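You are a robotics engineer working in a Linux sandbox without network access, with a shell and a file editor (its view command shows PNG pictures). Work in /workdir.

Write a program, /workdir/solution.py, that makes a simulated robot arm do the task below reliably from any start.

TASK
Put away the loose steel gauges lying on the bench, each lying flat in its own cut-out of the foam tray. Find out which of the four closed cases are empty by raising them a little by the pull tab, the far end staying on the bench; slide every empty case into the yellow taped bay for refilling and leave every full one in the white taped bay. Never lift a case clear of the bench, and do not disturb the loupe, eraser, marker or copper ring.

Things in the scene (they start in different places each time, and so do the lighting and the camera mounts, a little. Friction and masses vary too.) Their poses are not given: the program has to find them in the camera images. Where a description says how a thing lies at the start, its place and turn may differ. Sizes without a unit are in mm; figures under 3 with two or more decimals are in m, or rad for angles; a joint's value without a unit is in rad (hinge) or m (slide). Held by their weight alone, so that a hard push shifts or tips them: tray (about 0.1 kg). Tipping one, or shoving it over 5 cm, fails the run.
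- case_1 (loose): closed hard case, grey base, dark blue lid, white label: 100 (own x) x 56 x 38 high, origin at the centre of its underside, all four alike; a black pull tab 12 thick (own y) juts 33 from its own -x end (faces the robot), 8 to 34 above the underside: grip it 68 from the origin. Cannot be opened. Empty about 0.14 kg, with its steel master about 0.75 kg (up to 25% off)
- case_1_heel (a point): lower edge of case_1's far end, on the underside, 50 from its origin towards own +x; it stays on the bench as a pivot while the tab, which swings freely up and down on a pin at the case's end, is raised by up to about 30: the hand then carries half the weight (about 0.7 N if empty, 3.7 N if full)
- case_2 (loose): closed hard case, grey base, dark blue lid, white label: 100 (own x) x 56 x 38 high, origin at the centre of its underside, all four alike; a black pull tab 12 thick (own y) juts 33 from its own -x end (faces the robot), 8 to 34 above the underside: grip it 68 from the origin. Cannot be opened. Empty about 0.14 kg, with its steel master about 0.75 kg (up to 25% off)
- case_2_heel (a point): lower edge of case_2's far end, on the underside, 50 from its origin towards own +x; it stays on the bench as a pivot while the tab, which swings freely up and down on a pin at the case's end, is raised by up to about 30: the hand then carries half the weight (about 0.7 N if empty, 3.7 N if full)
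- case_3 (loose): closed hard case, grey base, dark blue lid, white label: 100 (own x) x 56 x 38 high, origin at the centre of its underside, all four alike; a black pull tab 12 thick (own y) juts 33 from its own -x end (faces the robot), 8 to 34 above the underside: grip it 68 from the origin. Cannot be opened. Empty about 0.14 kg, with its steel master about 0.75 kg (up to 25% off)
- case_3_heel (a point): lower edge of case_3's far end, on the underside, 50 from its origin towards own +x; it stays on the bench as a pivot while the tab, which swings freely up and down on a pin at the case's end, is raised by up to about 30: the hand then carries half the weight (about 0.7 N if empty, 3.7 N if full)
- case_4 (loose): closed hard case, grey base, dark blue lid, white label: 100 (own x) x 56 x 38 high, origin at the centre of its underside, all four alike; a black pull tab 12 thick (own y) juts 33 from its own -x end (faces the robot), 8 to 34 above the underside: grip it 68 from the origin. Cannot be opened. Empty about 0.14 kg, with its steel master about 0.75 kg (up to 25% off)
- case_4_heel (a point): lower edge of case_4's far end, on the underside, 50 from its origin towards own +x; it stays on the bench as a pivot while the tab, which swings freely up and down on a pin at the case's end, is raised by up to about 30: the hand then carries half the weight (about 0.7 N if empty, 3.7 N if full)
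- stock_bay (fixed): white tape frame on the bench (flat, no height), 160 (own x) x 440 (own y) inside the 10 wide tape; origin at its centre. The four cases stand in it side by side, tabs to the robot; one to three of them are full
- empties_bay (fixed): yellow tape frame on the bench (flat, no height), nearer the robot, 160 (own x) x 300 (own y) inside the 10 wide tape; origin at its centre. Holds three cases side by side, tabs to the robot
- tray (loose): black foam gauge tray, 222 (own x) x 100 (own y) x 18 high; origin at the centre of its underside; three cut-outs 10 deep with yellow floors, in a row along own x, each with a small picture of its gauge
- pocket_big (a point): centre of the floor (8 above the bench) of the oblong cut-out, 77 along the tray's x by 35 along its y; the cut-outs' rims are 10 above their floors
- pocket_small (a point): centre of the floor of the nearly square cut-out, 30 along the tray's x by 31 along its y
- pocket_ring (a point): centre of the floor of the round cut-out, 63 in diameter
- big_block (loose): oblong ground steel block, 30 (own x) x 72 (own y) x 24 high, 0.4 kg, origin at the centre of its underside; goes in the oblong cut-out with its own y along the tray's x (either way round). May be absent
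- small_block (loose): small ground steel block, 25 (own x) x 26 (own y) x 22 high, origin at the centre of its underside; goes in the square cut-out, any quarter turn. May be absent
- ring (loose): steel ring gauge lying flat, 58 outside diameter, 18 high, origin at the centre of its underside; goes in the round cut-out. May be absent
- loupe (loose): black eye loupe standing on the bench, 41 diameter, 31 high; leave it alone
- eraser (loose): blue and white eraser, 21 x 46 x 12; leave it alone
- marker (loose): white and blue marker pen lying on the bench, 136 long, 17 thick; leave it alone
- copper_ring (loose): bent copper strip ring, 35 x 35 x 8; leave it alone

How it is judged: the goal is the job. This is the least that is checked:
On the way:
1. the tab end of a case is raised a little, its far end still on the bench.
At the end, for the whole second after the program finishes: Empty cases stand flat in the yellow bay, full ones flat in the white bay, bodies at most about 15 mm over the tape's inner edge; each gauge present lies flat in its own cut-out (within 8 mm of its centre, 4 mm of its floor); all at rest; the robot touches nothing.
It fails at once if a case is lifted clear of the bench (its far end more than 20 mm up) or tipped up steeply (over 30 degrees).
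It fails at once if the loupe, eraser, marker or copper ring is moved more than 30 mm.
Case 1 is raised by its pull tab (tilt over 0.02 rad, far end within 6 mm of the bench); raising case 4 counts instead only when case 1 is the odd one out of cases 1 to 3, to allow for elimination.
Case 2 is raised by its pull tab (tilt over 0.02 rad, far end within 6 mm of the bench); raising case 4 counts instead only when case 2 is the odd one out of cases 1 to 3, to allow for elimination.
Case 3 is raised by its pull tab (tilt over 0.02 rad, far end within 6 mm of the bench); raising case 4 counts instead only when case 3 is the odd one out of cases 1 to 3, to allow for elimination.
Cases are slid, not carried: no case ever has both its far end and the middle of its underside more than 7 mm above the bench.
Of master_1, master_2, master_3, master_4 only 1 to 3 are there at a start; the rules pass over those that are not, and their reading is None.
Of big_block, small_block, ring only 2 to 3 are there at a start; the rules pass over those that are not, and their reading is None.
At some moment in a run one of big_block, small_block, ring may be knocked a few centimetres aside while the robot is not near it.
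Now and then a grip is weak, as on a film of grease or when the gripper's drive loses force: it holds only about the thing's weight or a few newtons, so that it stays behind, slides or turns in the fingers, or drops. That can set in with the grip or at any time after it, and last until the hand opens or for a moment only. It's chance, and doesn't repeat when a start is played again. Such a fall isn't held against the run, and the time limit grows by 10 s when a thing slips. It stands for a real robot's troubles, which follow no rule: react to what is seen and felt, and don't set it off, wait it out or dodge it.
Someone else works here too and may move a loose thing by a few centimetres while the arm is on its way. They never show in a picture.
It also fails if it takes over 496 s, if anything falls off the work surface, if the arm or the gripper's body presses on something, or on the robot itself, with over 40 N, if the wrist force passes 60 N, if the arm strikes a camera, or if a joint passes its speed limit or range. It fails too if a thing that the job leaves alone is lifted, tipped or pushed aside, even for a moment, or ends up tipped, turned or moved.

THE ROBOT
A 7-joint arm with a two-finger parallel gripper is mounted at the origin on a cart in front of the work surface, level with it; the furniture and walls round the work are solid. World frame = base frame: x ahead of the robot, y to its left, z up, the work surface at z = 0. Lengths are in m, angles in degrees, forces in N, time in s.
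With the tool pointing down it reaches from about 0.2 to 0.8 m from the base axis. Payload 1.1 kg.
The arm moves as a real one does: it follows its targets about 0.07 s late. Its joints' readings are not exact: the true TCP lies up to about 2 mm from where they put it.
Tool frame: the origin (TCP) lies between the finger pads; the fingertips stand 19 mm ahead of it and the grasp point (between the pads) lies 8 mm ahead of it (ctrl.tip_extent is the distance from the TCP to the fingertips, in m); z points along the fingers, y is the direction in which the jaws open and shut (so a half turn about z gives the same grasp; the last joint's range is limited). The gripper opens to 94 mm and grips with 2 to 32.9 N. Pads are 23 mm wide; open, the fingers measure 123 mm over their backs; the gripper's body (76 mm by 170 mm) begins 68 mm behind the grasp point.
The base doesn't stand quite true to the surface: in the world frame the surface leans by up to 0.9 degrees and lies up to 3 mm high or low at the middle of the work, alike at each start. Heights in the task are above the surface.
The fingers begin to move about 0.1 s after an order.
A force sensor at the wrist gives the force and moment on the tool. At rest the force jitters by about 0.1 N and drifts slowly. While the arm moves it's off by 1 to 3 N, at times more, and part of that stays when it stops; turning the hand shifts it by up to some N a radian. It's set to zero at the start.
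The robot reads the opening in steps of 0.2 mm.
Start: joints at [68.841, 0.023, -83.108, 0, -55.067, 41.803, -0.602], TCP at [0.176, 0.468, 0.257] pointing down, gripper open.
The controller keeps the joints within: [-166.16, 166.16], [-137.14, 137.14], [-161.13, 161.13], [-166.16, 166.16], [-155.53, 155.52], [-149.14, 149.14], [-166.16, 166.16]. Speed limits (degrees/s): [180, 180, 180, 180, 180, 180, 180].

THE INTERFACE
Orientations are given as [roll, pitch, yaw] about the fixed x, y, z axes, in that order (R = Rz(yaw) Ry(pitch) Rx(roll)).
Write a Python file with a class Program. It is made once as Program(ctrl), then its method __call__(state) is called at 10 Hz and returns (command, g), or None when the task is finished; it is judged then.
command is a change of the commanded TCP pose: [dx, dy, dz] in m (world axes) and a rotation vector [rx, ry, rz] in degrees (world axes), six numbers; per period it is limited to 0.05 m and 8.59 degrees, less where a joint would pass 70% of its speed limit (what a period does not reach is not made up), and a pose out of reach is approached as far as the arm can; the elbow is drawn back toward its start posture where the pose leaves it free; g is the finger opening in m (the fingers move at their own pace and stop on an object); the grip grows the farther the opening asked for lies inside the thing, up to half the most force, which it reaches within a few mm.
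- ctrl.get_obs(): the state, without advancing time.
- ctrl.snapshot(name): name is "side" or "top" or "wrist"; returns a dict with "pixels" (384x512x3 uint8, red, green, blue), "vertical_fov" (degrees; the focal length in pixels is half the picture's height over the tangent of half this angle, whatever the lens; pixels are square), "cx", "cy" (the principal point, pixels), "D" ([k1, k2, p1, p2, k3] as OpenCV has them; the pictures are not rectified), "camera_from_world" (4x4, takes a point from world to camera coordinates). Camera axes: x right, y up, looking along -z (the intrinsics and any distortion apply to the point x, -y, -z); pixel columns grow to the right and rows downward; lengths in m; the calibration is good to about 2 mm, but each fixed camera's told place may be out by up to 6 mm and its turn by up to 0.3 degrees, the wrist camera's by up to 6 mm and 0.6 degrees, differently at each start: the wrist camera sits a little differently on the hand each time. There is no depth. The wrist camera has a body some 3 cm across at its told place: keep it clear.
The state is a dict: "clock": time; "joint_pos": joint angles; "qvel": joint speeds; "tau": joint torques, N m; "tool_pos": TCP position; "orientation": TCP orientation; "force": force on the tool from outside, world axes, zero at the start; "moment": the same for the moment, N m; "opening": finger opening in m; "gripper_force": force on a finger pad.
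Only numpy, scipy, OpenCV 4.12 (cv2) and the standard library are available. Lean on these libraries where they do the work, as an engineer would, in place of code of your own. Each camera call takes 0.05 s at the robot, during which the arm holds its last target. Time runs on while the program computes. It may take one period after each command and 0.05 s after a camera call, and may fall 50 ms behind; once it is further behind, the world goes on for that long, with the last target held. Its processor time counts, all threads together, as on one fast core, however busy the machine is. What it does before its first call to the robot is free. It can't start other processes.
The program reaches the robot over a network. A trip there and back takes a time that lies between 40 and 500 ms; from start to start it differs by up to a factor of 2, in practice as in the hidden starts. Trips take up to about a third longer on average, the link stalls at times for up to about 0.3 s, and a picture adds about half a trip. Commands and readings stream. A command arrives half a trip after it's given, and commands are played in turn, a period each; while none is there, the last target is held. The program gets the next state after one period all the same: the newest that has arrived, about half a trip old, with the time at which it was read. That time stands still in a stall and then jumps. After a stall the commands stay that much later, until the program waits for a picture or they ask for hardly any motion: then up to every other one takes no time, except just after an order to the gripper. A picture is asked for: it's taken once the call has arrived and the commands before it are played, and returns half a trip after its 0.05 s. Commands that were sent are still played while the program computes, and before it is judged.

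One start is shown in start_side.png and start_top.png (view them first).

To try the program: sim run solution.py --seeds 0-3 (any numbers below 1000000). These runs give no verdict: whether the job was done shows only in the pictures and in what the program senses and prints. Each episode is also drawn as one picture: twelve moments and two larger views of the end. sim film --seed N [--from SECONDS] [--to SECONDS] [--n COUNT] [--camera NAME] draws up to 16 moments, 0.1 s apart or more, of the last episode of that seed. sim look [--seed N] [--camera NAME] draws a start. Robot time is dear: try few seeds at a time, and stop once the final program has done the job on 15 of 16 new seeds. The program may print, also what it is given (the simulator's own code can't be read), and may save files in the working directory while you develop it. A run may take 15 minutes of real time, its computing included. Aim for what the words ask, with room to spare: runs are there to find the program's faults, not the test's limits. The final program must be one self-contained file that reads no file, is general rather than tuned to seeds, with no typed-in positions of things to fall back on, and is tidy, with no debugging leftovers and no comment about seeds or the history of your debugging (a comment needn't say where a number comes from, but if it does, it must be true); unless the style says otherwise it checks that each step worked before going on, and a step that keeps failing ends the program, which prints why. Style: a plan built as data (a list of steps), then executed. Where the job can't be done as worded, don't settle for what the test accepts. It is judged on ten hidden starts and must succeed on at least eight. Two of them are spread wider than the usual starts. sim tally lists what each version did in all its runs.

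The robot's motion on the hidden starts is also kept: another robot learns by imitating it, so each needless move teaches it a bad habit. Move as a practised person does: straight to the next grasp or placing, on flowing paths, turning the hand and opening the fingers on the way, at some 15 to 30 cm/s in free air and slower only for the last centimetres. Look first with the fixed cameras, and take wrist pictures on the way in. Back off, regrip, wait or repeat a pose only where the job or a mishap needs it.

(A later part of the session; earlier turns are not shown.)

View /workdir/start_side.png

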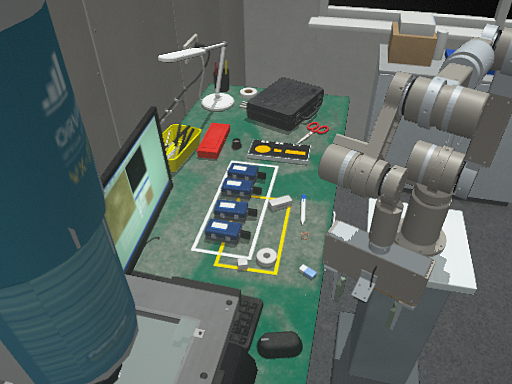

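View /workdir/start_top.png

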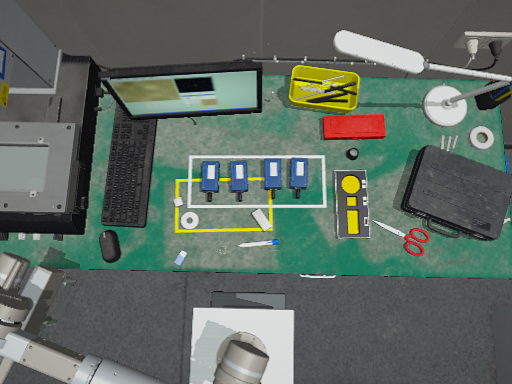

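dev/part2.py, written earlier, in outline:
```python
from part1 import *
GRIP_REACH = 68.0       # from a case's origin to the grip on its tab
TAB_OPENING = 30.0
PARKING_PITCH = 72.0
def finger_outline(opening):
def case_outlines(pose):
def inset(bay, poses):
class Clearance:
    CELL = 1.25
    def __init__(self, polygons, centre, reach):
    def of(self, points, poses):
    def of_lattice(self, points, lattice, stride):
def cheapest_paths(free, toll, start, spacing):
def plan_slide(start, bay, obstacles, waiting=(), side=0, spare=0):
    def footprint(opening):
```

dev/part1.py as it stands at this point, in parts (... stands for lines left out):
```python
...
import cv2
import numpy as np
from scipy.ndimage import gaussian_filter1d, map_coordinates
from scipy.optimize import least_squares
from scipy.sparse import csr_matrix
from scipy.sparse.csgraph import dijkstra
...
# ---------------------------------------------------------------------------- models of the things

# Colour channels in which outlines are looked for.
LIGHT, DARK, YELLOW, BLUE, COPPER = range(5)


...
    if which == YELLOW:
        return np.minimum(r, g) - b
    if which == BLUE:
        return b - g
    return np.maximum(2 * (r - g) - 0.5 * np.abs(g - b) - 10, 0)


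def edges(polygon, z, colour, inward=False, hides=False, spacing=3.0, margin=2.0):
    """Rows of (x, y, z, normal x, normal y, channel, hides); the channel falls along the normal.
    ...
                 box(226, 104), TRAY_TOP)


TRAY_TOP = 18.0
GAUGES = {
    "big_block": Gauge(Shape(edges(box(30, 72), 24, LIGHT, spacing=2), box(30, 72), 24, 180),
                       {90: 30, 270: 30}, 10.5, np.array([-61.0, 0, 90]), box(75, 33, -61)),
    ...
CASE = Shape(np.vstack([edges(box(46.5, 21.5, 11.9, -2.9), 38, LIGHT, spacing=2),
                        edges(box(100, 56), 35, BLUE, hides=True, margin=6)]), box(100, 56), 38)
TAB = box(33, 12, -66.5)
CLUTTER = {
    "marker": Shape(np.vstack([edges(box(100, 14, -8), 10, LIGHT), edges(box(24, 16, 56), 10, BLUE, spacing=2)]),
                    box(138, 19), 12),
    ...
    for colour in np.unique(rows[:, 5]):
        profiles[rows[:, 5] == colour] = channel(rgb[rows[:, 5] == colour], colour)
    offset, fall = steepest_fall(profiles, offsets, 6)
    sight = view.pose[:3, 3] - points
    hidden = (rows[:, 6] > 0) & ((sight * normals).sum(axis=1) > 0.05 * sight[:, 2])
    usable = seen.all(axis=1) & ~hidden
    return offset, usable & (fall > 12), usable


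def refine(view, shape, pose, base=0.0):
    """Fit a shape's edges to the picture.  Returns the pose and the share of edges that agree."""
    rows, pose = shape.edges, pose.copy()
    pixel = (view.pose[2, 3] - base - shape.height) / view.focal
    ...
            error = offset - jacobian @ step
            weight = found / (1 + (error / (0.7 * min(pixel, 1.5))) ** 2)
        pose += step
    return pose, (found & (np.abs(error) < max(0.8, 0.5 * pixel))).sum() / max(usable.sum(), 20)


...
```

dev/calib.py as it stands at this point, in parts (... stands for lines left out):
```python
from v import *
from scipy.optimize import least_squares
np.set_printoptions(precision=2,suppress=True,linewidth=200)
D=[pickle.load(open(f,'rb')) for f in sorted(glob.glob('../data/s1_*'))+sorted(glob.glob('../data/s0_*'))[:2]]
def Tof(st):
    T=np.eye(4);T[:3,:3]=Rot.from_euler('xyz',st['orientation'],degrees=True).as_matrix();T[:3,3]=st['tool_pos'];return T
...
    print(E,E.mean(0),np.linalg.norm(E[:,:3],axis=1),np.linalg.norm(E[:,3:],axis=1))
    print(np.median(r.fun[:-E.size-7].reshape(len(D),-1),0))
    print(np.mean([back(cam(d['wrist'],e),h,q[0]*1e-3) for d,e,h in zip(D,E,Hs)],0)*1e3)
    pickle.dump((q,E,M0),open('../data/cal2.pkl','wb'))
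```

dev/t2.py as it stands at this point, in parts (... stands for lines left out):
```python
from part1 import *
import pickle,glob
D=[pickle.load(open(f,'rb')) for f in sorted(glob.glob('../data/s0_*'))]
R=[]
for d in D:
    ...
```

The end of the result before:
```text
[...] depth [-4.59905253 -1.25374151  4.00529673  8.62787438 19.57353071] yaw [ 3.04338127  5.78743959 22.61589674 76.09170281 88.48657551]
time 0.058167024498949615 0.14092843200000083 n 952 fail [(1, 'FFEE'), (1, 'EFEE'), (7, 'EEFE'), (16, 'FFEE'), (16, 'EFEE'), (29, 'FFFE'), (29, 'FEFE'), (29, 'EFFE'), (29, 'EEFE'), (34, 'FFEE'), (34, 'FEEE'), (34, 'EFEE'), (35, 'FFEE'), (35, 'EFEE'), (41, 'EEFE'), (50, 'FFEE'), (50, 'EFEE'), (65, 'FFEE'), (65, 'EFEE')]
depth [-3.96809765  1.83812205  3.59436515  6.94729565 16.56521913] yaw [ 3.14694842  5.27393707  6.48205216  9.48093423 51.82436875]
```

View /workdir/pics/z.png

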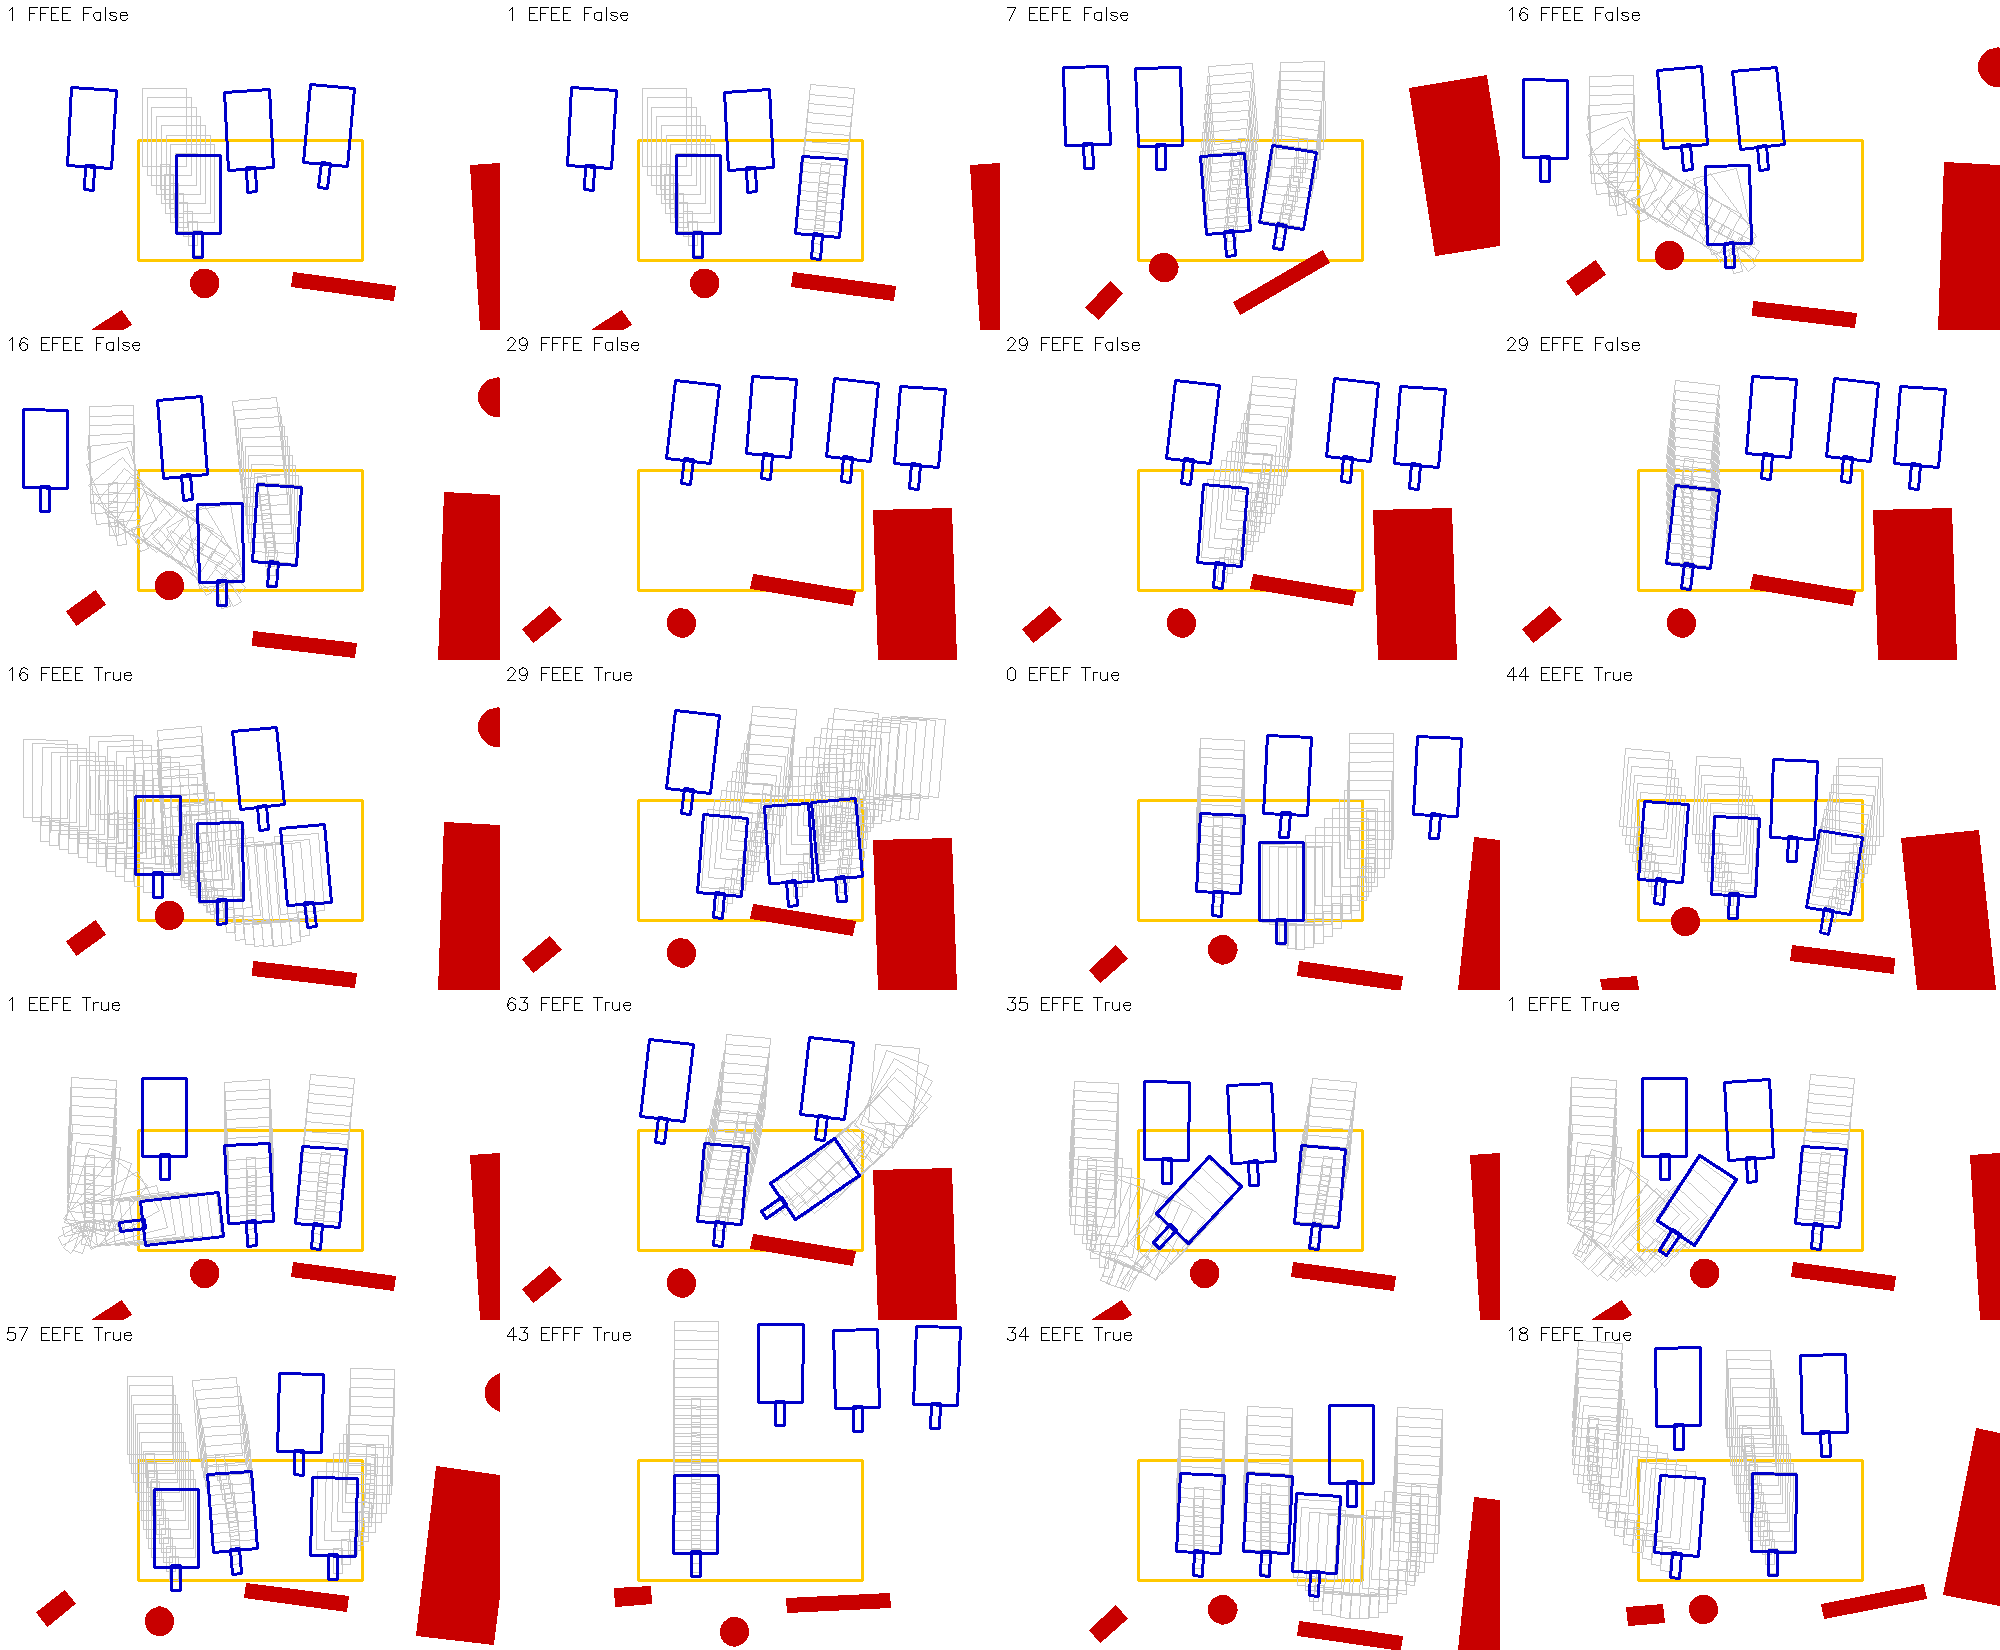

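```bash
cd /workdir/dev; python3 - <<'E'
s=open('part1.py').read()
s=s.replace("LIGHT, DARK, YELLOW, BLUE, COPPER = range(5)","LIGHT, DARK, YELLOW, BLUE, OLIVE, COPPER = range(6)")
s=s.replace("        return b - g\n","        return b - g\n    if which == OLIVE:\n        return 900 * (g - b) / (r + g + b + 1)\n")
s=s.replace('''    """Fit a shape's edges to the picture.  Returns the pose and the share of edges that agree."""''','''    """Fit a shape's edges to the picture.  Returns the pose and how well they agree, 0 to 1."""''')
s=s.replace("return pose, (found & (np.abs(error) < max(0.8, 0.5 * pixel))).sum() / max(usable.sum(), 20)","return pose, weight.sum() / max(usable.sum(), 20)")
s=s.replace('''CLUTTER = {''','''CASES = ("case_1", "case_2", "case_3", "case_4")
CLUTTER = {''')
s=s.replace('''TRAY_TOP = 18.0
''','''def raised_case_shape(tilt):
    """A case pivoted on its heel by `tilt` rad."""
    rows = CASE.edges.copy()
    rows[:, [0, 2]] = turn(rows[:, [0, 2]] - [50, 0], -np.degrees(tilt)) + [50, 0]
    return Shape(rows, CASE.outline, CASE.height)


TRAY_TOP, POCKET_FLOOR = 18.0, 8.0
''')
s=s.replace("from scipy.optimize import least_squares","from scipy.optimize import least_squares, linear_sum_assignment")
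s+='''

def find_gauge(view, shape, centre, reach, cell, base=0.0):
    """The pose of a gauge near `centre` in a top picture, or None."""
    best, best_merit = None, 1.08
    for score, pose in search(view, shape, centre, reach, all_yaws(shape, 10), cell, base, count=4):
        pose = refine(view, shape, pose, base)[0]
        merit = score + min(steel_contrast(view, shape, pose, base), 80) / 200
        if merit > best_merit:
            best, best_merit = pose, merit
    return best


def dark_furniture(view):
    """Outlines of bulky black things, such as the keyboard, that the fingers must keep off."""
    grid, rgb, seen = view.rectify(WORK_CENTRE, WORK_REACH, 10.0, 4.0)
    dark = seen & (rgb[..., 1] < 0.6 * np.median(rgb[..., 1])) & (rgb[..., 1] - rgb[..., 0] < 6)
    dark = cv2.morphologyEx(dark.astype(np.uint8), cv2.MORPH_OPEN, np.ones((9, 9)))
    contours = cv2.findContours(dark, cv2.RETR_EXTERNAL, cv2.CHAIN_APPROX_SIMPLE)[0]
    return [grid[contour[:, 0, 1], contour[:, 0, 0]] for contour in contours]


# What the wrist camera sees of the hand, in the tool frame, measured from its pictures: the
# bracket with its bolt holes, and one pad of the fully open gripper.  Edges: from, to, normal.
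BRACKET_HOLES = np.array([[-48.6, 8.1, -82.3], [-48.6, -8.0, -82.3], [-34.3, 8.1, -88.6], [-34.3, -8.0, -88.6]])
BRACKET_EDGES = np.array([[[-52.32, 13.58, -80.67], [-31.82, 13.58, -89.69], [0, 1, 0]],
                          [[-52.32, -13.76, -80.67], [-31.82, -13.76, -89.69], [0, -1, 0]],
                          [[-53.82, 12.5, -80.01], [-53.82, -12.5, -80.01], [-1, 0, 0]]])
PAD_EDGES = np.array([[[-9.68, 54.0, 19], [-9.68, 48.1, 19], [-1, 0, 0]],
                      [[-9.68, 56.01, -28.8], [-9.68, 56.01, 17], [0, 1, 0]],
                      [[-8.7, 56.01, -30.85], [10.9, 56.01, -30.85], [0, 1, 0]],
                      [[11.86, 55.0, -30.85], [11.86, 48.1, -30.85], [1, 0, 0]],
                      [[11.86, 47.14, -28.8], [11.86, 47.14, 16], [0, -1, 0]]])


def calibrate_wrist(view, tool):
    """Find where the wrist camera really sits from the parts of the hand that it sees.

    Returns the correction to its told pose and the first picture row that the hand covers.
    """
    told = np.linalg.inv(tool) @ view.pose

    def mounted(error):
        return rigid(Rotation.from_rotvec(error[3:], degrees=True) * Rotation.from_matrix(told[:3, :3]),
                     told[:3, 3] + error[:3])

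    grey = view.rgb.mean(axis=2)
    spots = cv2.GaussianBlur(1 - grey / (cv2.morphologyEx(grey, cv2.MORPH_CLOSE, np.ones((21, 21))) + 1), (0, 0), 3)
    shifts = np.mgrid[-8:8.1:0.5, -8:8.1:0.5, -8:8.1:1.0].reshape(3, -1).T
    holes = view.project(BRACKET_HOLES - shifts[:, None], told).astype(np.float32)
    error = np.r_[shifts[cv2.remap(spots, holes, None, cv2.INTER_LINEAR).min(axis=1).argmax()], 0, 0, 0]

    for reach in (7, 4, 2.5):
        view.pose = mounted(error)
        parts = []
        for lines, colour, pixel in ((BRACKET_EDGES, LIGHT, 0.16), (PAD_EDGES, OLIVE, 0.38)):
            points = np.linspace(lines[:, 0], lines[:, 1], 14, axis=1).reshape(-1, 3)
            along, normals = (np.repeat(a, 14, axis=0) for a in (lines[:, 1] - lines[:, 0], lines[:, 2]))
            rows = np.tile([0, 0, 0, 0, 0, colour, 0], (len(points), 1))
            offset, found, _ = measure_edges(view, rows, points, normals, reach * pixel, pixel)
            across = turn(view.project(points + 0.01 * along) - view.project(points), 90)
            across /= np.linalg.norm(across, axis=1, keepdims=True)
            parts.append([a[found] for a in (points, view.project(points + normals * offset[:, None]), across)])
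        points, pixels, across = (np.vstack(a) for a in zip(*parts))
        error = least_squares(lambda e: np.r_[((view.project(points, mounted(e)) - pixels) * across).sum(axis=1),
                                              e / [8, 8, 8, 0.8, 0.8, 0.8]],
                              error, loss="soft_l1", f_scale=0.3, max_nfev=12).x
    front = view.project(np.vstack([BRACKET_EDGES[2, :2], PAD_EDGES[0, :2]]), mounted(error))
    return np.linalg.inv(told) @ mounted(error), int(front[:, 1].min()) - 3
'''
s=s.replace("    sight = view.pose[:3, 3] - points\n","    sight = view.pose[:3, 3] - points\n")
open('part1.py','w').write(s)
s=open('part2.py').read()
s+='''

def choose_grip(gauge, pose, obstacles, preferred_yaw):
    """The hand yaw, grip width and opening with most room for the fingers and least turning."""
    clearance, options = Clearance(obstacles, pose, 90), []
    for angle, width in gauge.grips.items():
        yaw = wrap(pose[2] + angle)
        for slack in (18, 10):
            fingers = np.vstack([perimeter(box(24, 15, 0, s * (width + slack + 15) / 2), 4.0)[0] for s in (1, -1)])
            room = clearance.of(fingers, [np.r_[pose[:2], yaw]])[0]
            if abs(yaw) <= 110 and room > 0:
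                cost = abs(yaw - preferred_yaw) + 15 * max(12 - room, 0) + 6 * (18 - slack)
                options.append((cost, yaw, width, width + slack))
    return min(options)[1:] if options else None
'''
open('part2.py','w').write(s)
E
cat > part3.py <<'E'
from part2 import *
# ---------------------------------------------------------------------------- what is known of the bench

class Setback(Exception):
    """A step did not work as it should."""


class Scene:
    """Poses of all things: surveyed by the fixed cameras, bettered by the wrist camera."""

    def __init__(self):
        self.surveyed = {}
        self.close_up = {}
        self.biases = []        # wrist camera minus top camera, for things that both have seen
        self.furniture = []
        self.stowed = set()
        self.full = {}          # case -> whether it is full, once weighed

    def bias(self):
        return np.r_[np.median(self.biases, axis=0) if self.biases else (0, 0), 0]

    def __getitem__(self, name):
        return self.close_up[name] if name in self.close_up else self.surveyed[name] + self.bias()

    def note(self, name, pose):
        if name not in self.close_up and apart(pose, self.surveyed[name]) < 16:
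            self.biases.append(pose[:2] - self.surveyed[name][:2])
        self.close_up[name] = pose

    def gauges(self):
        return [name for name in GAUGES if name in self.surveyed]

    def shape(self, name):
        if name == "tray":
            return tray_shape([gauge for gauge in GAUGES if gauge not in self.stowed])
        return CASE if name in CASES else CLUTTER.get(name) or GAUGES[name].shape

    def obstacles(self, *leave_out):
        outlines = []
        for name in self.surveyed:
            if name not in leave_out and name not in BAYS:
                outlines += (case_outlines(self[name]) if name in CASES
                             else [place(self.shape(name).outline, self[name])])
        return outlines

    def on_tray(self, pose):
        return bool(np.all(np.abs(relative(self["tray"], pose)[:2]) < (113, 52)))

    def in_pocket(self, name, pose, tolerance):
        gauge = GAUGES[name]
        error = relative(compose(self["tray"], gauge.pocket), pose)
        askew = gauge.shape.symmetry and abs(wrap(error[2], gauge.shape.symmetry)) > 3 * tolerance
        return np.abs(error[:2]).max() < tolerance and not askew

    def home(self, case):
        return "white" if self.full[case] else "yellow"

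    def at_home(self, case, tolerance):
        bay = self.home(case)
        return inset(BAYS[bay], relative(self[bay], self[case])) > -tolerance

    def survey(self, view):
        """Find everything but the copper ring in a top picture."""
        def find(shape, yaws, least, what, count=1):
            found = search(view, shape, WORK_CENTRE, WORK_REACH, yaws, 3.0, count=count)
            if found[-1][0] < least:
                raise Setback(f"the top camera does not see {what}")
            return [refine(view, shape, pose)[0] for _, pose in found]

        def cover(shape, pose):
            view.hide(at_height(place(shape.outline, pose), shape.height))

        seen = {}
        if not self.surveyed:
            for name, shape in BAYS.items():
                seen[name], = find(shape, np.arange(-20, 21, 2), 0.35, f"the {name} bay")
        cases = find(CASE, np.arange(-96, 97, 6), 0.65, "four cases", count=4)
        cases.sort(key=lambda pose: -pose[1])
        if self.surveyed:
            order = linear_sum_assignment([[apart(self[name], pose) for pose in cases] for name in CASES])[1]
            cases = [cases[i] for i in order]
        for name, pose in zip(CASES, cases):
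            seen[name] = pose
            cover(CASE, pose)
        tray = self.shape("tray")
        if self.surveyed:
            yaws = self["tray"][2] + np.arange(-30, 31, 3)
            seen["tray"] = refine(view, tray, search(view, tray, self["tray"], 70, yaws, 2.0)[0][1])[0]
        else:
            seen["tray"], = find(tray, all_yaws(tray, 6), 0.45, "the tray")
        for name in ("marker", "eraser", "loupe"):
            seen[name], = find(CLUTTER[name], all_yaws(CLUTTER[name], 8), 0.0, f"the {name}")
            cover(CLUTTER[name], seen[name])
        self.surveyed.update(seen)
        self.close_up.clear()

        for name, gauge in GAUGES.items():
            pose = find_gauge(view, gauge.shape, WORK_CENTRE, WORK_REACH, 3.0)
            if pose is not None:
                if self.on_tray(pose + self.bias()):
                    pose = search(view, gauge.shape, pose, 6, [pose[2]], 1.0, POCKET_FLOOR)[0][1]
                    pose = refine(view, gauge.shape, pose, POCKET_FLOOR)[0]
                self.surveyed[name] = pose
                cover(gauge.shape, pose)
            elif name in self.surveyed:
                raise Setback(f"the top camera no longer sees the {name}")
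        self.stowed = {name for name in self.stowed if self.in_pocket(name, self[name], 5.5)}
        cover(tray, seen["tray"])
        self.furniture = dark_furniture(view)

    def find_copper_ring(self, view):
        """Too thin to show from above, it is found from the side, relative to the yellow bay."""
        bay, ring = self.surveyed["yellow"], CLUTTER["copper_ring"]
        bay_from_side = search(view, BAYS["yellow"], bay, 24, [bay[2]], 1.5)[0][1]
        score, pose = search(view, ring, bay, (190, 300), [0], 2.0)[0]
        if score > 0.1:
            self.surveyed["copper_ring"] = pose + bay - bay_from_side

    def spot(self, view, name, reach, yaw_range=None):
        """Look for a thing near its known pose in a wrist picture.  Returns whether it is there."""
        shape, expected = self.shape(name), self[name]
        base = POCKET_FLOOR if name in GAUGES and self.on_tray(expected) else 0.0
        yaws = all_yaws(shape, 6) if yaw_range is None else expected[2] + np.arange(-yaw_range, yaw_range + 1, 3)
        options = []
        for score, pose in search(view, shape, expected, reach, yaws, 1.5, base, count=2):
            pose, agreement = refine(view, shape, pose, base)
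            taken = name in CASES and any(apart(pose, self[other]) < min(30, apart(pose, expected))
                                          for other in CASES if other != name)
            if score > (0.15 if name == "tray" else 0.4) and agreement > 0.5 and not taken:
                options.append((score * agreement, pose))
        if options:
            self.note(name, max(options, key=lambda option: option[0])[1])
        return bool(options)

    def plan_slide(self, case, waiting=(), side=0):
        """Poses that slide a weighed case to its bay, leaving room for the cases still waiting."""
        bay = self[self.home(case)]
        empties = sum(not full for full in self.full.values())
        spare = 0 if self.full[case] else min(len(waiting), 3 - empties)
        path = plan_slide(relative(bay, self[case]), BAYS[self.home(case)],
                          [turn(outline - bay[:2], -bay[2]) for outline in self.obstacles(case)],
                          [relative(bay, self[other]) for other in waiting], side, spare)
        return None if path is None else np.array([compose(bay, pose) for pose in path])

    def plan_nudge(self, case):
        """Another case and a shift within its own bay that lets `case` through, or None."""
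        body = np.vstack([perimeter(outline, 8.0)[0] for outline in case_outlines(np.zeros(3))])
        for other in sorted(set(self.full) - {case}, key=lambda name: apart(self[name], self[case]))[:2]:
            start, bay = self[other], self[self.home(other)]
            clearance = Clearance(self.obstacles(other), start, 200)
            away = np.sign(start[1] - self[case][1])
            for dy, dx in ((y, x) for y in (0, 10, 20, 35, 55, -20, -45) for x in (0, 12, 24, -15, -30) if x or y):
                goal = start + np.r_[turn([dx, away * dy], bay[2]), 0]
                if (inset(BAYS[self.home(other)], relative(bay, goal)) > -3
                        and clearance.of(body, np.linspace(start, goal, 8))[1:].min() > 3):
                    self.close_up[other] = goal
                    way = self.plan_slide(case)
                    self.close_up[other] = start
                    if way is not None:
                        return other, goal
        return None


# ---------------------------------------------------------------------------- the arm

PERIOD = 0.1
FREE_SPEED, SLIDE_SPEED, TURN_SPEED = 200.0, 110.0, 55.0    # averages over a move
BUMP_FORCE = 25.0
POINTING_DOWN = Rotation.from_euler("y", 180, degrees=True)


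def eased(share):
    return (1 - np.cos(np.pi * np.clip(share, 0, 1))) / 2


class Arm:
    """Motion as generators of commands.  The hand's pose is (x, y, yaw) and the fingertips' z;
    at yaw 0 the jaws open along y and the wrist camera is on the far side."""

    def __init__(self, ctrl, state):
        self.tip = ctrl.tip_extent * 1000
        self.history = deque(maxlen=100)
        self.sense(state)
        self.commanded = self.tool(state)
        self.target = self.hand(state)
        self.velocity = np.zeros(4)
        self.opening = state["opening"] * 1000

    def sense(self, state):
        self.state = state
        if not self.history or state["clock"] > self.history[-1]["clock"]:
            self.history.append(state)

    @staticmethod
    def tool(state):
        return BENCH_FROM_WORLD @ rigid(Rotation.from_euler("xyz", state["orientation"], degrees=True),
                                        np.asarray(state["tool_pos"]) * 1000)

    def hand(self, state=None):
        """The measured (x, y, yaw, z)."""
        tool = self.tool(state or self.state)
        x, y, z = transform(tool, np.array([0, 0, self.tip]))
        return np.array([x, y, np.degrees(np.arctan2(-tool[1, 0], -tool[0, 0])), z])

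    def gap(self):
        return self.state["opening"] * 1000

    def command(self, target):
        rotation = Rotation.from_euler("z", target[2], degrees=True) * POINTING_DOWN
        tool = rigid(rotation, [target[0], target[1], target[3] + self.tip])
        before, after = WORLD_FROM_BENCH @ self.commanded, WORLD_FROM_BENCH @ tool
        self.velocity, self.target, self.commanded = target - self.target, np.array(target, float), tool
        turned = Rotation.from_matrix(after[:3, :3] @ before[:3, :3].T).as_rotvec(degrees=True)
        return np.r_[(after - before)[:3, 3] / 1000, turned], self.opening / 1000

    def follow(self, targets, watch=None):
        for target in targets:
            if np.linalg.norm(self.state["force"]) > BUMP_FORCE:
                raise Setback("the hand ran into something")
            if watch:
                watch()
            yield self.command(target)

    def hold(self, periods):
        for _ in range(periods):
            yield self.command(self.target)

    def move(self, pose, z, over=None, watch=None):
        """One flowing move: up to the height `over`, across to `pose`, and down to z."""
        start = self.target
        over = max(start[3], z) if over is None else over
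        across = np.r_[pose - start[:3], 0]
        rise, drop = np.array([0, 0, 0, max(over - start[3], 0)]), np.array([0, 0, 0, z - max(over, start[3])])
        if start[3] > over + 40:
            across[3], drop[3] = over - start[3], z - over
        travel = max(np.linalg.norm(across[[0, 1, 3]]) / FREE_SPEED, abs(across[2]) / TURN_SPEED)
        travel += 0.35 if np.abs(across).max() > 0.05 else 0
        up, down = (0.3 + abs(a[3]) / speed if abs(a[3]) > 0.05 else 0 for a, speed in ((rise, 180), (drop, 100)))
        set_off = 0.6 * up
        descend = max(set_off + travel - 0.4 * down, up)
        end = max(up, set_off + travel, descend + down)
        times = np.arange(1, np.ceil(end / PERIOD - 1e-6) + 1) * PERIOD
        yield from self.follow(start + sum(np.outer(eased((times - begin) / max(span, 1e-6)), part) for part, begin, span
                                           in ((rise, 0, up), (across, set_off, travel), (drop, descend, down))), watch)

    def trace(self, path, duration, watch=None):
        """Follow a path of (x, y, yaw, z) in the given time, easing in and out."""
        periods = int(np.ceil(duration / PERIOD))
        lengths = np.r_[0, np.cumsum(np.linalg.norm(np.diff(path, axis=0), axis=1))]
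        stations = lengths[-1] * eased(np.arange(1, periods + 1) / periods)
        yield from self.follow(np.array([np.interp(stations, lengths, column) for column in path.T]).T, watch)

    def brake(self):
        """Come to a stop without going any lower."""
        for _ in range(3):
            step = self.velocity * 0.5
            step[3] = max(step[3], 0)
            yield self.command(self.target + step)

    def resync(self):
        """With the arm at rest, take up any motion that the controller has left out."""
        if np.abs(self.hand() - self.target).max() > 2.5 and np.abs(self.state["qvel"]).max() < 1:
            self.commanded, self.target = self.tool(self.state), self.hand()


# ---------------------------------------------------------------------------- the job

@dataclass
class Step:
    action: str         # a method of Program
    arguments: tuple = ()

    def __str__(self):
        return " ".join([self.action, *self.arguments[:1]])


TRAVEL_Z = 56.0         # fingertips; a carried gauge then clears everything on the bench
GAUGE_VIEW_Z = 70.0
LOOK_AHEAD = 68.0       # the wrist camera is over a thing this far ahead of the fingers
OUT_OF_SIGHT = (np.array([230.0, 170.0, 20.0]), 130.0)     # where the arm hides nothing from the top camera
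TAB_TIP_Z = 12.0
RAISE = np.array([2.6, 10.0])       # forward and up along the pin's arc about the heel
EMPTY_BELOW, FULL_ABOVE = 1.6, 2.2  # N carried by the hand
ATTEMPTS, INSPECTIONS = 5, 3


class Program:
    def __init__(self, ctrl):
        self.ctrl = ctrl
        self.scene = Scene()
        self.arm = None
        self.plan = deque([Step("look_around")])
        self.commands = self.execute()
        self.wrist_correction, self.first_hidden_row = np.eye(4), None
        self.held = None        # the gauge in the hand and its width
        self.side = 0           # the cases are taken in turn toward this side
        self.inspections = 0

    def __call__(self, state):
        self.arm = self.arm or Arm(self.ctrl, state)
        self.arm.sense(state)
        return next(self.commands, None)

    def make_plan(self):
        """Gauges first, as they may lie in the cases' way; then the cases, ending with the one
        that stands farthest to the side of the yellow bay, so that none is walled in."""
        scene = self.scene
        gauges = sorted(set(scene.gauges()) - scene.stowed, key=lambda name: apart(scene[name], self.arm.target))
        across = {name: relative(scene["yellow"], scene[name])[1] for name in CASES}
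        self.side = self.side or (1 if max(across.values()) + min(across.values()) > 0 else -1)
        cases = sorted((name for name in CASES if name not in scene.full or not scene.at_home(name, 8)),
                       key=lambda name: self.side * across[name])
        steps = [Step("stow", (name,)) for name in gauges] + [Step("sort", (name,)) for name in cases]
        return steps + [Step("inspect")] if steps else []

    def execute(self):
        while self.plan:
            step = self.plan.popleft()
            for attempt in range(ATTEMPTS):
                try:
                    yield from getattr(self, step.action)(*step.arguments)
                    break
                except Setback as setback:
                    print(f"{self.arm.state['clock']:.1f} s, {step}: {setback}")
                    yield from self.recover()
            else:
                print(f"Stopped: '{step}' failed {ATTEMPTS} times.")
                return

    def recover(self):
        """Stop, let go of anything but a gauge in the air, and rise."""
        arm = self.arm
        yield from arm.brake()
        if arm.target[3] < TRAVEL_Z - 1:
            if not self.held and arm.opening < arm.gap() + 2:
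                arm.opening = arm.gap() + 14
                yield from arm.hold(3)
            for target in np.linspace(arm.target, np.r_[arm.target[:3], TRAVEL_Z], 7)[1:]:
                yield arm.command(target)
        for _ in range(10):
            if np.linalg.norm(arm.state["force"]) < BUMP_FORCE:
                break
            yield from arm.hold(1)

    # -- looking

    def picture(self, camera):
        view = View(self.ctrl.snapshot(camera))
        self.arm.sense(self.ctrl.get_obs())
        if camera == "wrist" and self.first_hidden_row:
            view.pose = view.pose @ self.wrist_correction
            view.clear[self.first_hidden_row:] = 0
        return view

    def look_around(self):
        top, side, wrist = (self.picture(camera) for camera in ("top", "side", "wrist"))
        self.scene = Scene()
        self.scene.survey(top)
        self.scene.find_copper_ring(side)
        self.wrist_correction, self.first_hidden_row = calibrate_wrist(wrist, self.arm.tool(self.arm.state))
        self.plan.extend(self.make_plan())
        yield from ()

    def survey(self):
        yield from self.arm.move(*OUT_OF_SIGHT)
        self.scene.survey(self.picture("top"))

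    def inspect(self):
        """Check the whole bench from above, and plan whatever is left to do."""
        yield from self.survey()
        steps = self.make_plan()
        self.inspections += 1
        if not steps:
            print("Done. Stowed:", ", ".join(sorted(self.scene.stowed)) + ". Empty:",
                  ", ".join(name for name in CASES if not self.scene.full[name]) + ".")
        elif self.inspections < INSPECTIONS:
            self.plan.extend(steps)
        else:
            print("Stopped: still not right:", ", ".join(map(str, steps[:-1])))

    def approach(self, name, viewpoint, z, reach, yaw_range=None, watch=None):
        """Move to `viewpoint()` and measure a thing from there, following it if it has been moved."""
        for _ in range(3):
            expected = self.scene[name]
            yield from self.arm.move(viewpoint(), z, over=max(z, TRAVEL_Z), watch=watch)
            view = self.picture("wrist")
            if self.held:
                outline = place(GAUGES[self.held[0]].shape.outline * 1.1, self.arm.target[:3] + [0, 0, 90])
                view.hide(np.vstack([at_height(outline, z - 14), at_height(outline, z + 15)]))
            if not self.scene.spot(view, name, reach, yaw_range):
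                break
            if apart(self.scene[name], expected) < 20 or view.share_seen(self.scene.shape(name), self.scene[name]) > 0.7:
                return view
        yield from self.survey()
        raise Setback(f"the {name} was not where it had been")

    # -- gauges

    def stow(self, name):
        if not self.held:
            yield from self.pick(name)
        if self.held:
            yield from self.put(name)

    def pocket_pose(self, name):
        """The hand's pose over a pocket: the jaws open across the row of pockets."""
        tray = self.scene["tray"]
        return np.r_[place(GAUGES[name].pocket[:2], tray), wrap(tray[2], 180)]

    def pick(self, name):
        arm, scene, gauge = self.arm, self.scene, GAUGES[name]

        def grip():
            on_tray = ["tray"] if scene.on_tray(scene[name]) else []
            choice = choose_grip(gauge, scene[name], scene.obstacles(name, *on_tray) + scene.furniture,
                                 self.pocket_pose(name)[2])
            if choice is None:
                raise Setback(f"there is no room for the fingers beside the {name}")
            yaw, width, arm.opening = choice
            return np.r_[scene[name][:2], yaw], width

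        def viewpoint():
            return compose(grip()[0], np.array([-LOOK_AHEAD, 0, 0]))

        view = yield from self.approach(name, viewpoint, GAUGE_VIEW_Z, 55)
        tip_z = gauge.tip_height
        if scene.on_tray(scene[name]):
            if scene.spot(view, "tray", 30, 9) and scene.in_pocket(name, scene[name], 3.2):
                scene.stowed.add(name)
                return
            tip_z = TRAY_TOP + 6
        pose, width = grip()
        yield from arm.move(pose, tip_z)
        arm.opening = width - 10
        yield from arm.hold(4)
        self.held = name, width

    def check_held(self):
        name, width = self.held
        if self.arm.gap() < width - 5:
            self.held = None
            self.scene.close_up[name] = np.r_[self.arm.hand()[:2], self.scene[name][2]]
            raise Setback(f"the {name} slipped out of the fingers")

    def put(self, name):
        arm, scene, gauge = self.arm, self.scene, GAUGES[name]
        rim = TRAY_TOP + gauge.tip_height       # the fingertips' height when the gauge meets the rim

        def viewpoint():
            return compose(self.pocket_pose(name), np.array([-LOOK_AHEAD, 0, 0]))

        for _ in range(2):
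            yield from self.approach("tray", viewpoint, TRAVEL_Z, 55, 24, self.check_held)
            yield from arm.move(self.pocket_pose(name), rim + 3, watch=self.check_held)
            seated = yield from self.lower_into_pocket(rim)
            if seated:
                break
        arm.opening, self.held = arm.gap() + 12, None
        yield from arm.hold(3)
        scene.close_up[name] = compose(scene["tray"], gauge.pocket)
        if not seated:
            raise Setback(f"the {name} stopped at the rim of its pocket")
        scene.stowed.add(name)

    def lower_into_pocket(self, rim):
        """Lower gently, never far past the rim before the readings show that the gauge is in."""
        arm, bottom = self.arm, TRAY_TOP + 1
        rest = np.median([state["force"][2] for state in list(arm.history)[-8:]])
        for _ in range(40):
            self.check_held()
            z = arm.hand()[3]
            inside = z < rim - 2.5
            if arm.state["force"][2] - rest > 6:
                yield arm.command(np.r_[arm.target[:3], z])
                return inside
            if inside and arm.target[3] <= bottom:
                return True
            yield arm.command(np.r_[arm.target[:3], max(arm.target[3] - 1.1, bottom if inside else rim - 5.5)])
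        return False

    # -- cases

    def sort(self, name):
        """Weigh a case and, in the same grip, slide it to its bay if it is not there."""
        scene = self.scene
        yield from self.grip_tab(name)
        grip = self.arm.target
        if name not in scene.full:
            yield from self.weigh(name)
        if scene.at_home(name, 4 if scene.full[name] else 0):
            yield from self.release_tab(grip)
            return
        path = scene.plan_slide(name, [other for other in CASES if other not in scene.full], self.side)
        if path is None:
            yield from self.release_tab(grip)
            nudge = scene.plan_nudge(name)
            if nudge is None:
                raise Setback(f"there is no clear way to the {scene.home(name)} bay")
            self.plan.extendleft([Step("sort", (name,)), Step("nudge", nudge)])
            return
        yield from self.slide(name, grip, path)
        if not scene.at_home(name, 8):
            raise Setback(f"it did not follow the hand into the {scene.home(name)} bay")

    def nudge(self, name, goal):
        yield from self.grip_tab(name)
        yield from self.slide(name, self.arm.target, np.array([self.scene[name], goal]))

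    def grip_tab(self, name):
        arm, scene = self.arm, self.scene

        def tab():
            return compose(scene[name], np.array([-GRIP_REACH, 0, 0]))

        if arm.target[3] < TRAVEL_Z - 1 and arm.opening > TAB_OPENING:
            yield from arm.move(arm.target[:3], TRAVEL_Z)
        arm.opening = TAB_OPENING
        view = yield from self.approach(name, tab, TRAVEL_Z + 4, 55, 30)
        for other in CASES:
            if other != name and view.share_seen(CASE, scene[other]) > 0.6:
                scene.spot(view, other, 40, 12)
        yield from arm.move(tab(), TAB_TIP_Z)
        arm.opening = 2.0
        yield from arm.hold(5)

    def check_tab(self):
        if self.arm.gap() < 7:
            raise Setback("the tab slipped out of the fingers")

    def weigh(self, name):
        """Raise the tab, see that the case has come up with it, and feel how much the hand carries."""
        arm, scene = self.arm, self.scene
        down = arm.target
        up = np.r_[place([RAISE[0], 0], down[:3]), down[2], down[3] + RAISE[1]]
        yield from arm.trace(np.array([down, up]), 0.6, self.check_tab)
        yield from arm.hold(2)
        resting = [state["force"][2] for state in list(arm.history)[-20:] if state["opening"] * 1000 < 16
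                   and abs(arm.hand(state)[3] - down[3]) < 1.2]
        view = self.picture("wrist")
        fits = {tilt: refine(view, raised_case_shape(tilt), scene[name]) for tilt in np.arange(0, 0.13, 0.02)}
        tilt = max(fits, key=lambda angle: fits[angle][1])
        since = arm.state["clock"]
        for _ in range(12):
            yield from arm.hold(1)
            raised = [state["force"][2] for state in arm.history if state["clock"] >= since]
            if len(raised) >= 4:
                break
        load = np.mean(resting) - np.mean(raised) if resting else np.nan
        trouble = ("the case did not come up with the hand" if tilt < 0.05
                   else None if (load < EMPTY_BELOW or load > FULL_ABOVE) and np.ptp(raised) < 1.2
                   else f"a load of {load:.1f} N is not clearly empty or full")
        if trouble:
            yield from self.release_tab(down)
            raise Setback(trouble)
        scene.full[name] = bool(load > FULL_ABOVE)
        scene.close_up[name] = fits[tilt][0]
        print(f"{name} loads the hand with {load:.1f} N: {'full' if scene.full[name] else 'empty'}")

    def release_tab(self, grip):
        arm = self.arm
        if arm.target[3] > grip[3] + 0.1:
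            yield from arm.trace(np.array([arm.target, grip]), 0.5)
        arm.opening = TAB_OPENING
        yield from arm.hold(2)

    def slide(self, name, grip, path):
        """Slide a held case along a path of its poses, let go, and look where it stands."""
        arm, scene = self.arm, self.scene
        in_case = relative(scene[name], grip[:3])
        hand = np.array([np.r_[compose(pose, in_case), grip[3]] for pose in
                         np.array([np.interp(np.linspace(0, len(path) - 1, 60), np.arange(len(path)), column)
                                   for column in path.T]).T])
        hand[:, 2] += 360 * np.round((grip[2] - hand[0, 2]) / 360)
        moves = np.diff(hand, axis=0)
        distance = np.r_[0, np.cumsum(np.hypot(moves[:, 0], moves[:, 1]))]
        hand += np.outer(1 - eased(distance / min(20, distance[-1] + 1e-6)), arm.target - hand[0])
        hand[:, 3] += 1.5 * np.sin(np.pi * np.linspace(0, 1, len(hand))) ** 0.5
        duration = 0.4 + distance[-1] / SLIDE_SPEED + np.abs(moves[:, 2]).sum() / TURN_SPEED

        def watch():
            scene.close_up[name] = compose(arm.hand()[:3], relative(in_case, np.zeros(3)))
            self.check_tab()

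        yield from arm.trace(hand, duration, watch)
        scene.close_up[name] = path[-1]
        yield from self.release_tab(hand[-1])
        if not scene.spot(self.picture("wrist"), name, 40, 30):
            yield from self.survey()
E
cat > build.py <<'E'
s=open('part1.py').read()+'\n\n'+open('part2.py').read().split('\n',1)[1]+'\n\n'+open('part3.py').read().split('\n',1)[1]
open('../solution.py','w').write(s)
E
cat > tap.txt <<'E'


# ---- development logging
import pickle, time
_P=Program
class Tap:
    def __init__(s,c,log): s.c=c;s.log=log;s.tip_extent=c.tip_extent
    def get_obs(s): return s.c.get_obs()
    def snapshot(s,n):
        a=s.c.snapshot(n);s.log['pics'].append((n,a,len(s.log['st'])));return a
class Program(_P):
    def __init__(s,c):
        s.log={'pics':[],'st':[],'ev':[]};super().__init__(Tap(c,s.log));s.fn='/workdir/data/r_%d.pkl'%time.time_ns();print(s.fn)
        g=globals()
        if not hasattr(Scene,'_spot'):
            Scene._spot=Scene.spot
        def spot(sc,view,name,reach,yr=None):
            e=sc[name];r=Scene._spot(sc,view,name,reach,yr)
            s.log['ev'].append(('spot',len(s.log['pics'])-1,name,r,e,sc[name],view.pose.copy(),set(sc.stowed),view.clear.copy()));return r
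        Scene.spot=spot
    def __call__(s,st):
        try: r=super().__call__(st)
        except Exception:
            import traceback;print(traceback.format_exc());r=None
        s.log['st'].append((st,s.arm.target.copy(),s.arm.opening,s.arm.hand(st)))
        if r is None:
            s.log['scene']=dict(s.scene.__dict__);s.log['corr']=(s.wrist_correction,s.first_hidden_row);pickle.dump(s.log,open(s.fn,'wb'))
        return r
E
python3 build.py; cat ../solution.py tap.txt > logged.py; cat > t3.py <<'E'
from part3 import *
import pickle,glob,time
np.set_printoptions(precision=2,suppress=True,linewidth=200)
q,E,M0=pickle.load(open('../data/cal2.pkl','rb'))
F=sorted(glob.glob('../data/s1_*'))+sorted(glob.glob('../data/s0_*'))
for k,f in enumerate(F):
    d=pickle.load(open(f,'rb'));t=time.process_time();s=Scene();s.survey(View(d['top']));t1=time.process_time();o=''
    if 'side' in d:s.find_copper_ring(View(d['side']));o=s['copper_ring']
    if 'wrist' in d:
        v=View(d['wrist']);tool=Arm.tool(d['st']);told=np.linalg.inv(tool)@v.pose;c,r=calibrate_wrist(v,tool);m=told@c
        o=(np.r_[(m-told)[:3,3],Rotation.from_matrix(m[:3,:3]@told[:3,:3].T).as_rotvec(degrees=True)]-E[k],r)
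    print(k,'%.2f %.2f'%(t1-t,time.process_time()-t1),s.gauges(),len(s.furniture),s['loupe'],o,[choose_grip(GAUGES[n],s[n],s.obstacles(n)+s.furniture,0)[0].round() for n in s.gauges()])
E
OMP_NUM_THREADS=1 OPENBLAS_NUM_THREADS=1 python3 t3.py | sed 's/np.float64//g'
```

```text
0 0.70 0.05 ['ring', 'small_block'] 2 [ 667.2  -387.78    0.  ] (array([-0.03,  0.03, -0.02,  0.03,  0.02,  0.  ]), 197) [(0.0), (-28.0)]
1 0.56 0.06 ['big_block', 'ring', 'small_block'] 3 [ 669.53 -386.04    0.  ] (array([-0.04, -0.01,  0.02,  0.01,  0.03,  0.04]), 190) [(6.0), (-30.0), (-20.0)]
2 0.55 0.05 ['big_block', 'ring', 'small_block'] 2 [ 657.45 -383.99    0.  ] (array([-0.02, -0.01,  0.07,  0.02,  0.04,  0.04]), 226) [(-35.0), (0.0), (-47.0)]
3 0.56 0.07 ['big_block', 'ring', 'small_block'] 2 [ 680.38 -356.86    0.  ] (array([-0.03, -0.01,  0.05,  0.01,  0.04,  0.04]), 210) [(35.0), (0.0), (13.0)]
4 0.59 0.05 ['big_block', 'small_block'] 2 [ 672.69 -391.42    0.  ] (array([ 0.01,  0.01,  0.01,  0.01, -0.  ,  0.01]), 213) [(65.0), (-35.0)]
5 0.54 0.04 ['big_block', 'ring', 'small_block'] 2 [ 659.91 -363.67    0.  ] (array([-0.05, -0.01,  0.06,  0.01,  0.03,  0.04]), 207) [(30.0), (0.0), (-13.0)]
6 0.42 0.04 ['big_block', 'ring'] 2 [ 672.28 -363.48    0.  ] (array([-0.05,  0.  ,  0.06,  0.02,  0.03,  0.03]), 214) [(26.0), (0.0)]
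7 0.43 0.04 ['big_block', 'ring'] 2 [ 665.99 -360.87    0.  ] (array([-0.05, -0.01,  0.05,  0.01,  0.03,  0.04]), 170) [(-76.0), (0.0)]
8 0.42 0.04 ['big_block', 'ring', 'small_block'] 2 [ 671.94 -367.5     0.  ] (array([-0.06, -0.03,  0.09,  0.02,  0.05,  0.06]), 194) [(58.0), (0.0), (25.0)]
9 0.41 0.04 ['big_block', 'small_block'] 2 [ 658.27 -346.88    0.  ] (array([-0.01, -0.02,  0.07,  0.  ,  0.04,  0.04]), 225) [(-83.0), (7.0)]
10 0.40 0.04 ['big_block', 'small_block'] 2 [ 659.63 -348.13    0.  ] (array([-0.03,  0.  ,  0.05,  0.01,  0.03,  0.02]), 184) [(56.0), (6.0)]
11 0.42 0.04 ['big_block', 'small_block'] 2 [ 657.24 -396.79    0.  ] (array([-0.03, -0.01,  0.06,  0.01,  0.02,  0.01]), 221) [(-22.0), (-36.0)]
12 0.48 0.06 ['big_block', 'ring', 'small_block'] 2 [ 671.11 -381.48    0.  ] (array([-0.03,  0.01, -0.  , -0.  ,  0.02,  0.  ]), 214) [(49.0), (0.0), (-11.0)]
13 0.46 0.04 ['big_block', 'small_block'] 2 [ 670.68 -347.95    0.  ] (array([-0.04, -0.02,  0.09,  0.01,  0.04,  0.05]), 181) [(-67.0), (-17.0)]
14 0.53 0.05 ['ring', 'small_block'] 3 [ 673.92 -396.42    0.  ] (array([-0.01, -0.01,  0.04,  0.01,  0.03,  0.04]), 200) [(0.0), (-2.0)]
Traceback (most recent call last):
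  File "/workdir/dev/t3.py", line 12, in <module>
    print(k,'%.2f %.2f'%(t1-t,time.process_time()-t1),s.gauges(),len(s.furniture),s['loupe'],o,[choose_grip(GAUGES[n],s[n],s.obstacles(n)+s.furniture,0)[0].round() for n in s.gauges()])
                                                                                                ~~~~~~~~~~~~~~~~~~~~~~~~~~~~~~~~~~~~~~~~~~~~~~~~~~~~~~~~^^^
TypeError: 'NoneType' object is not subscriptable
```

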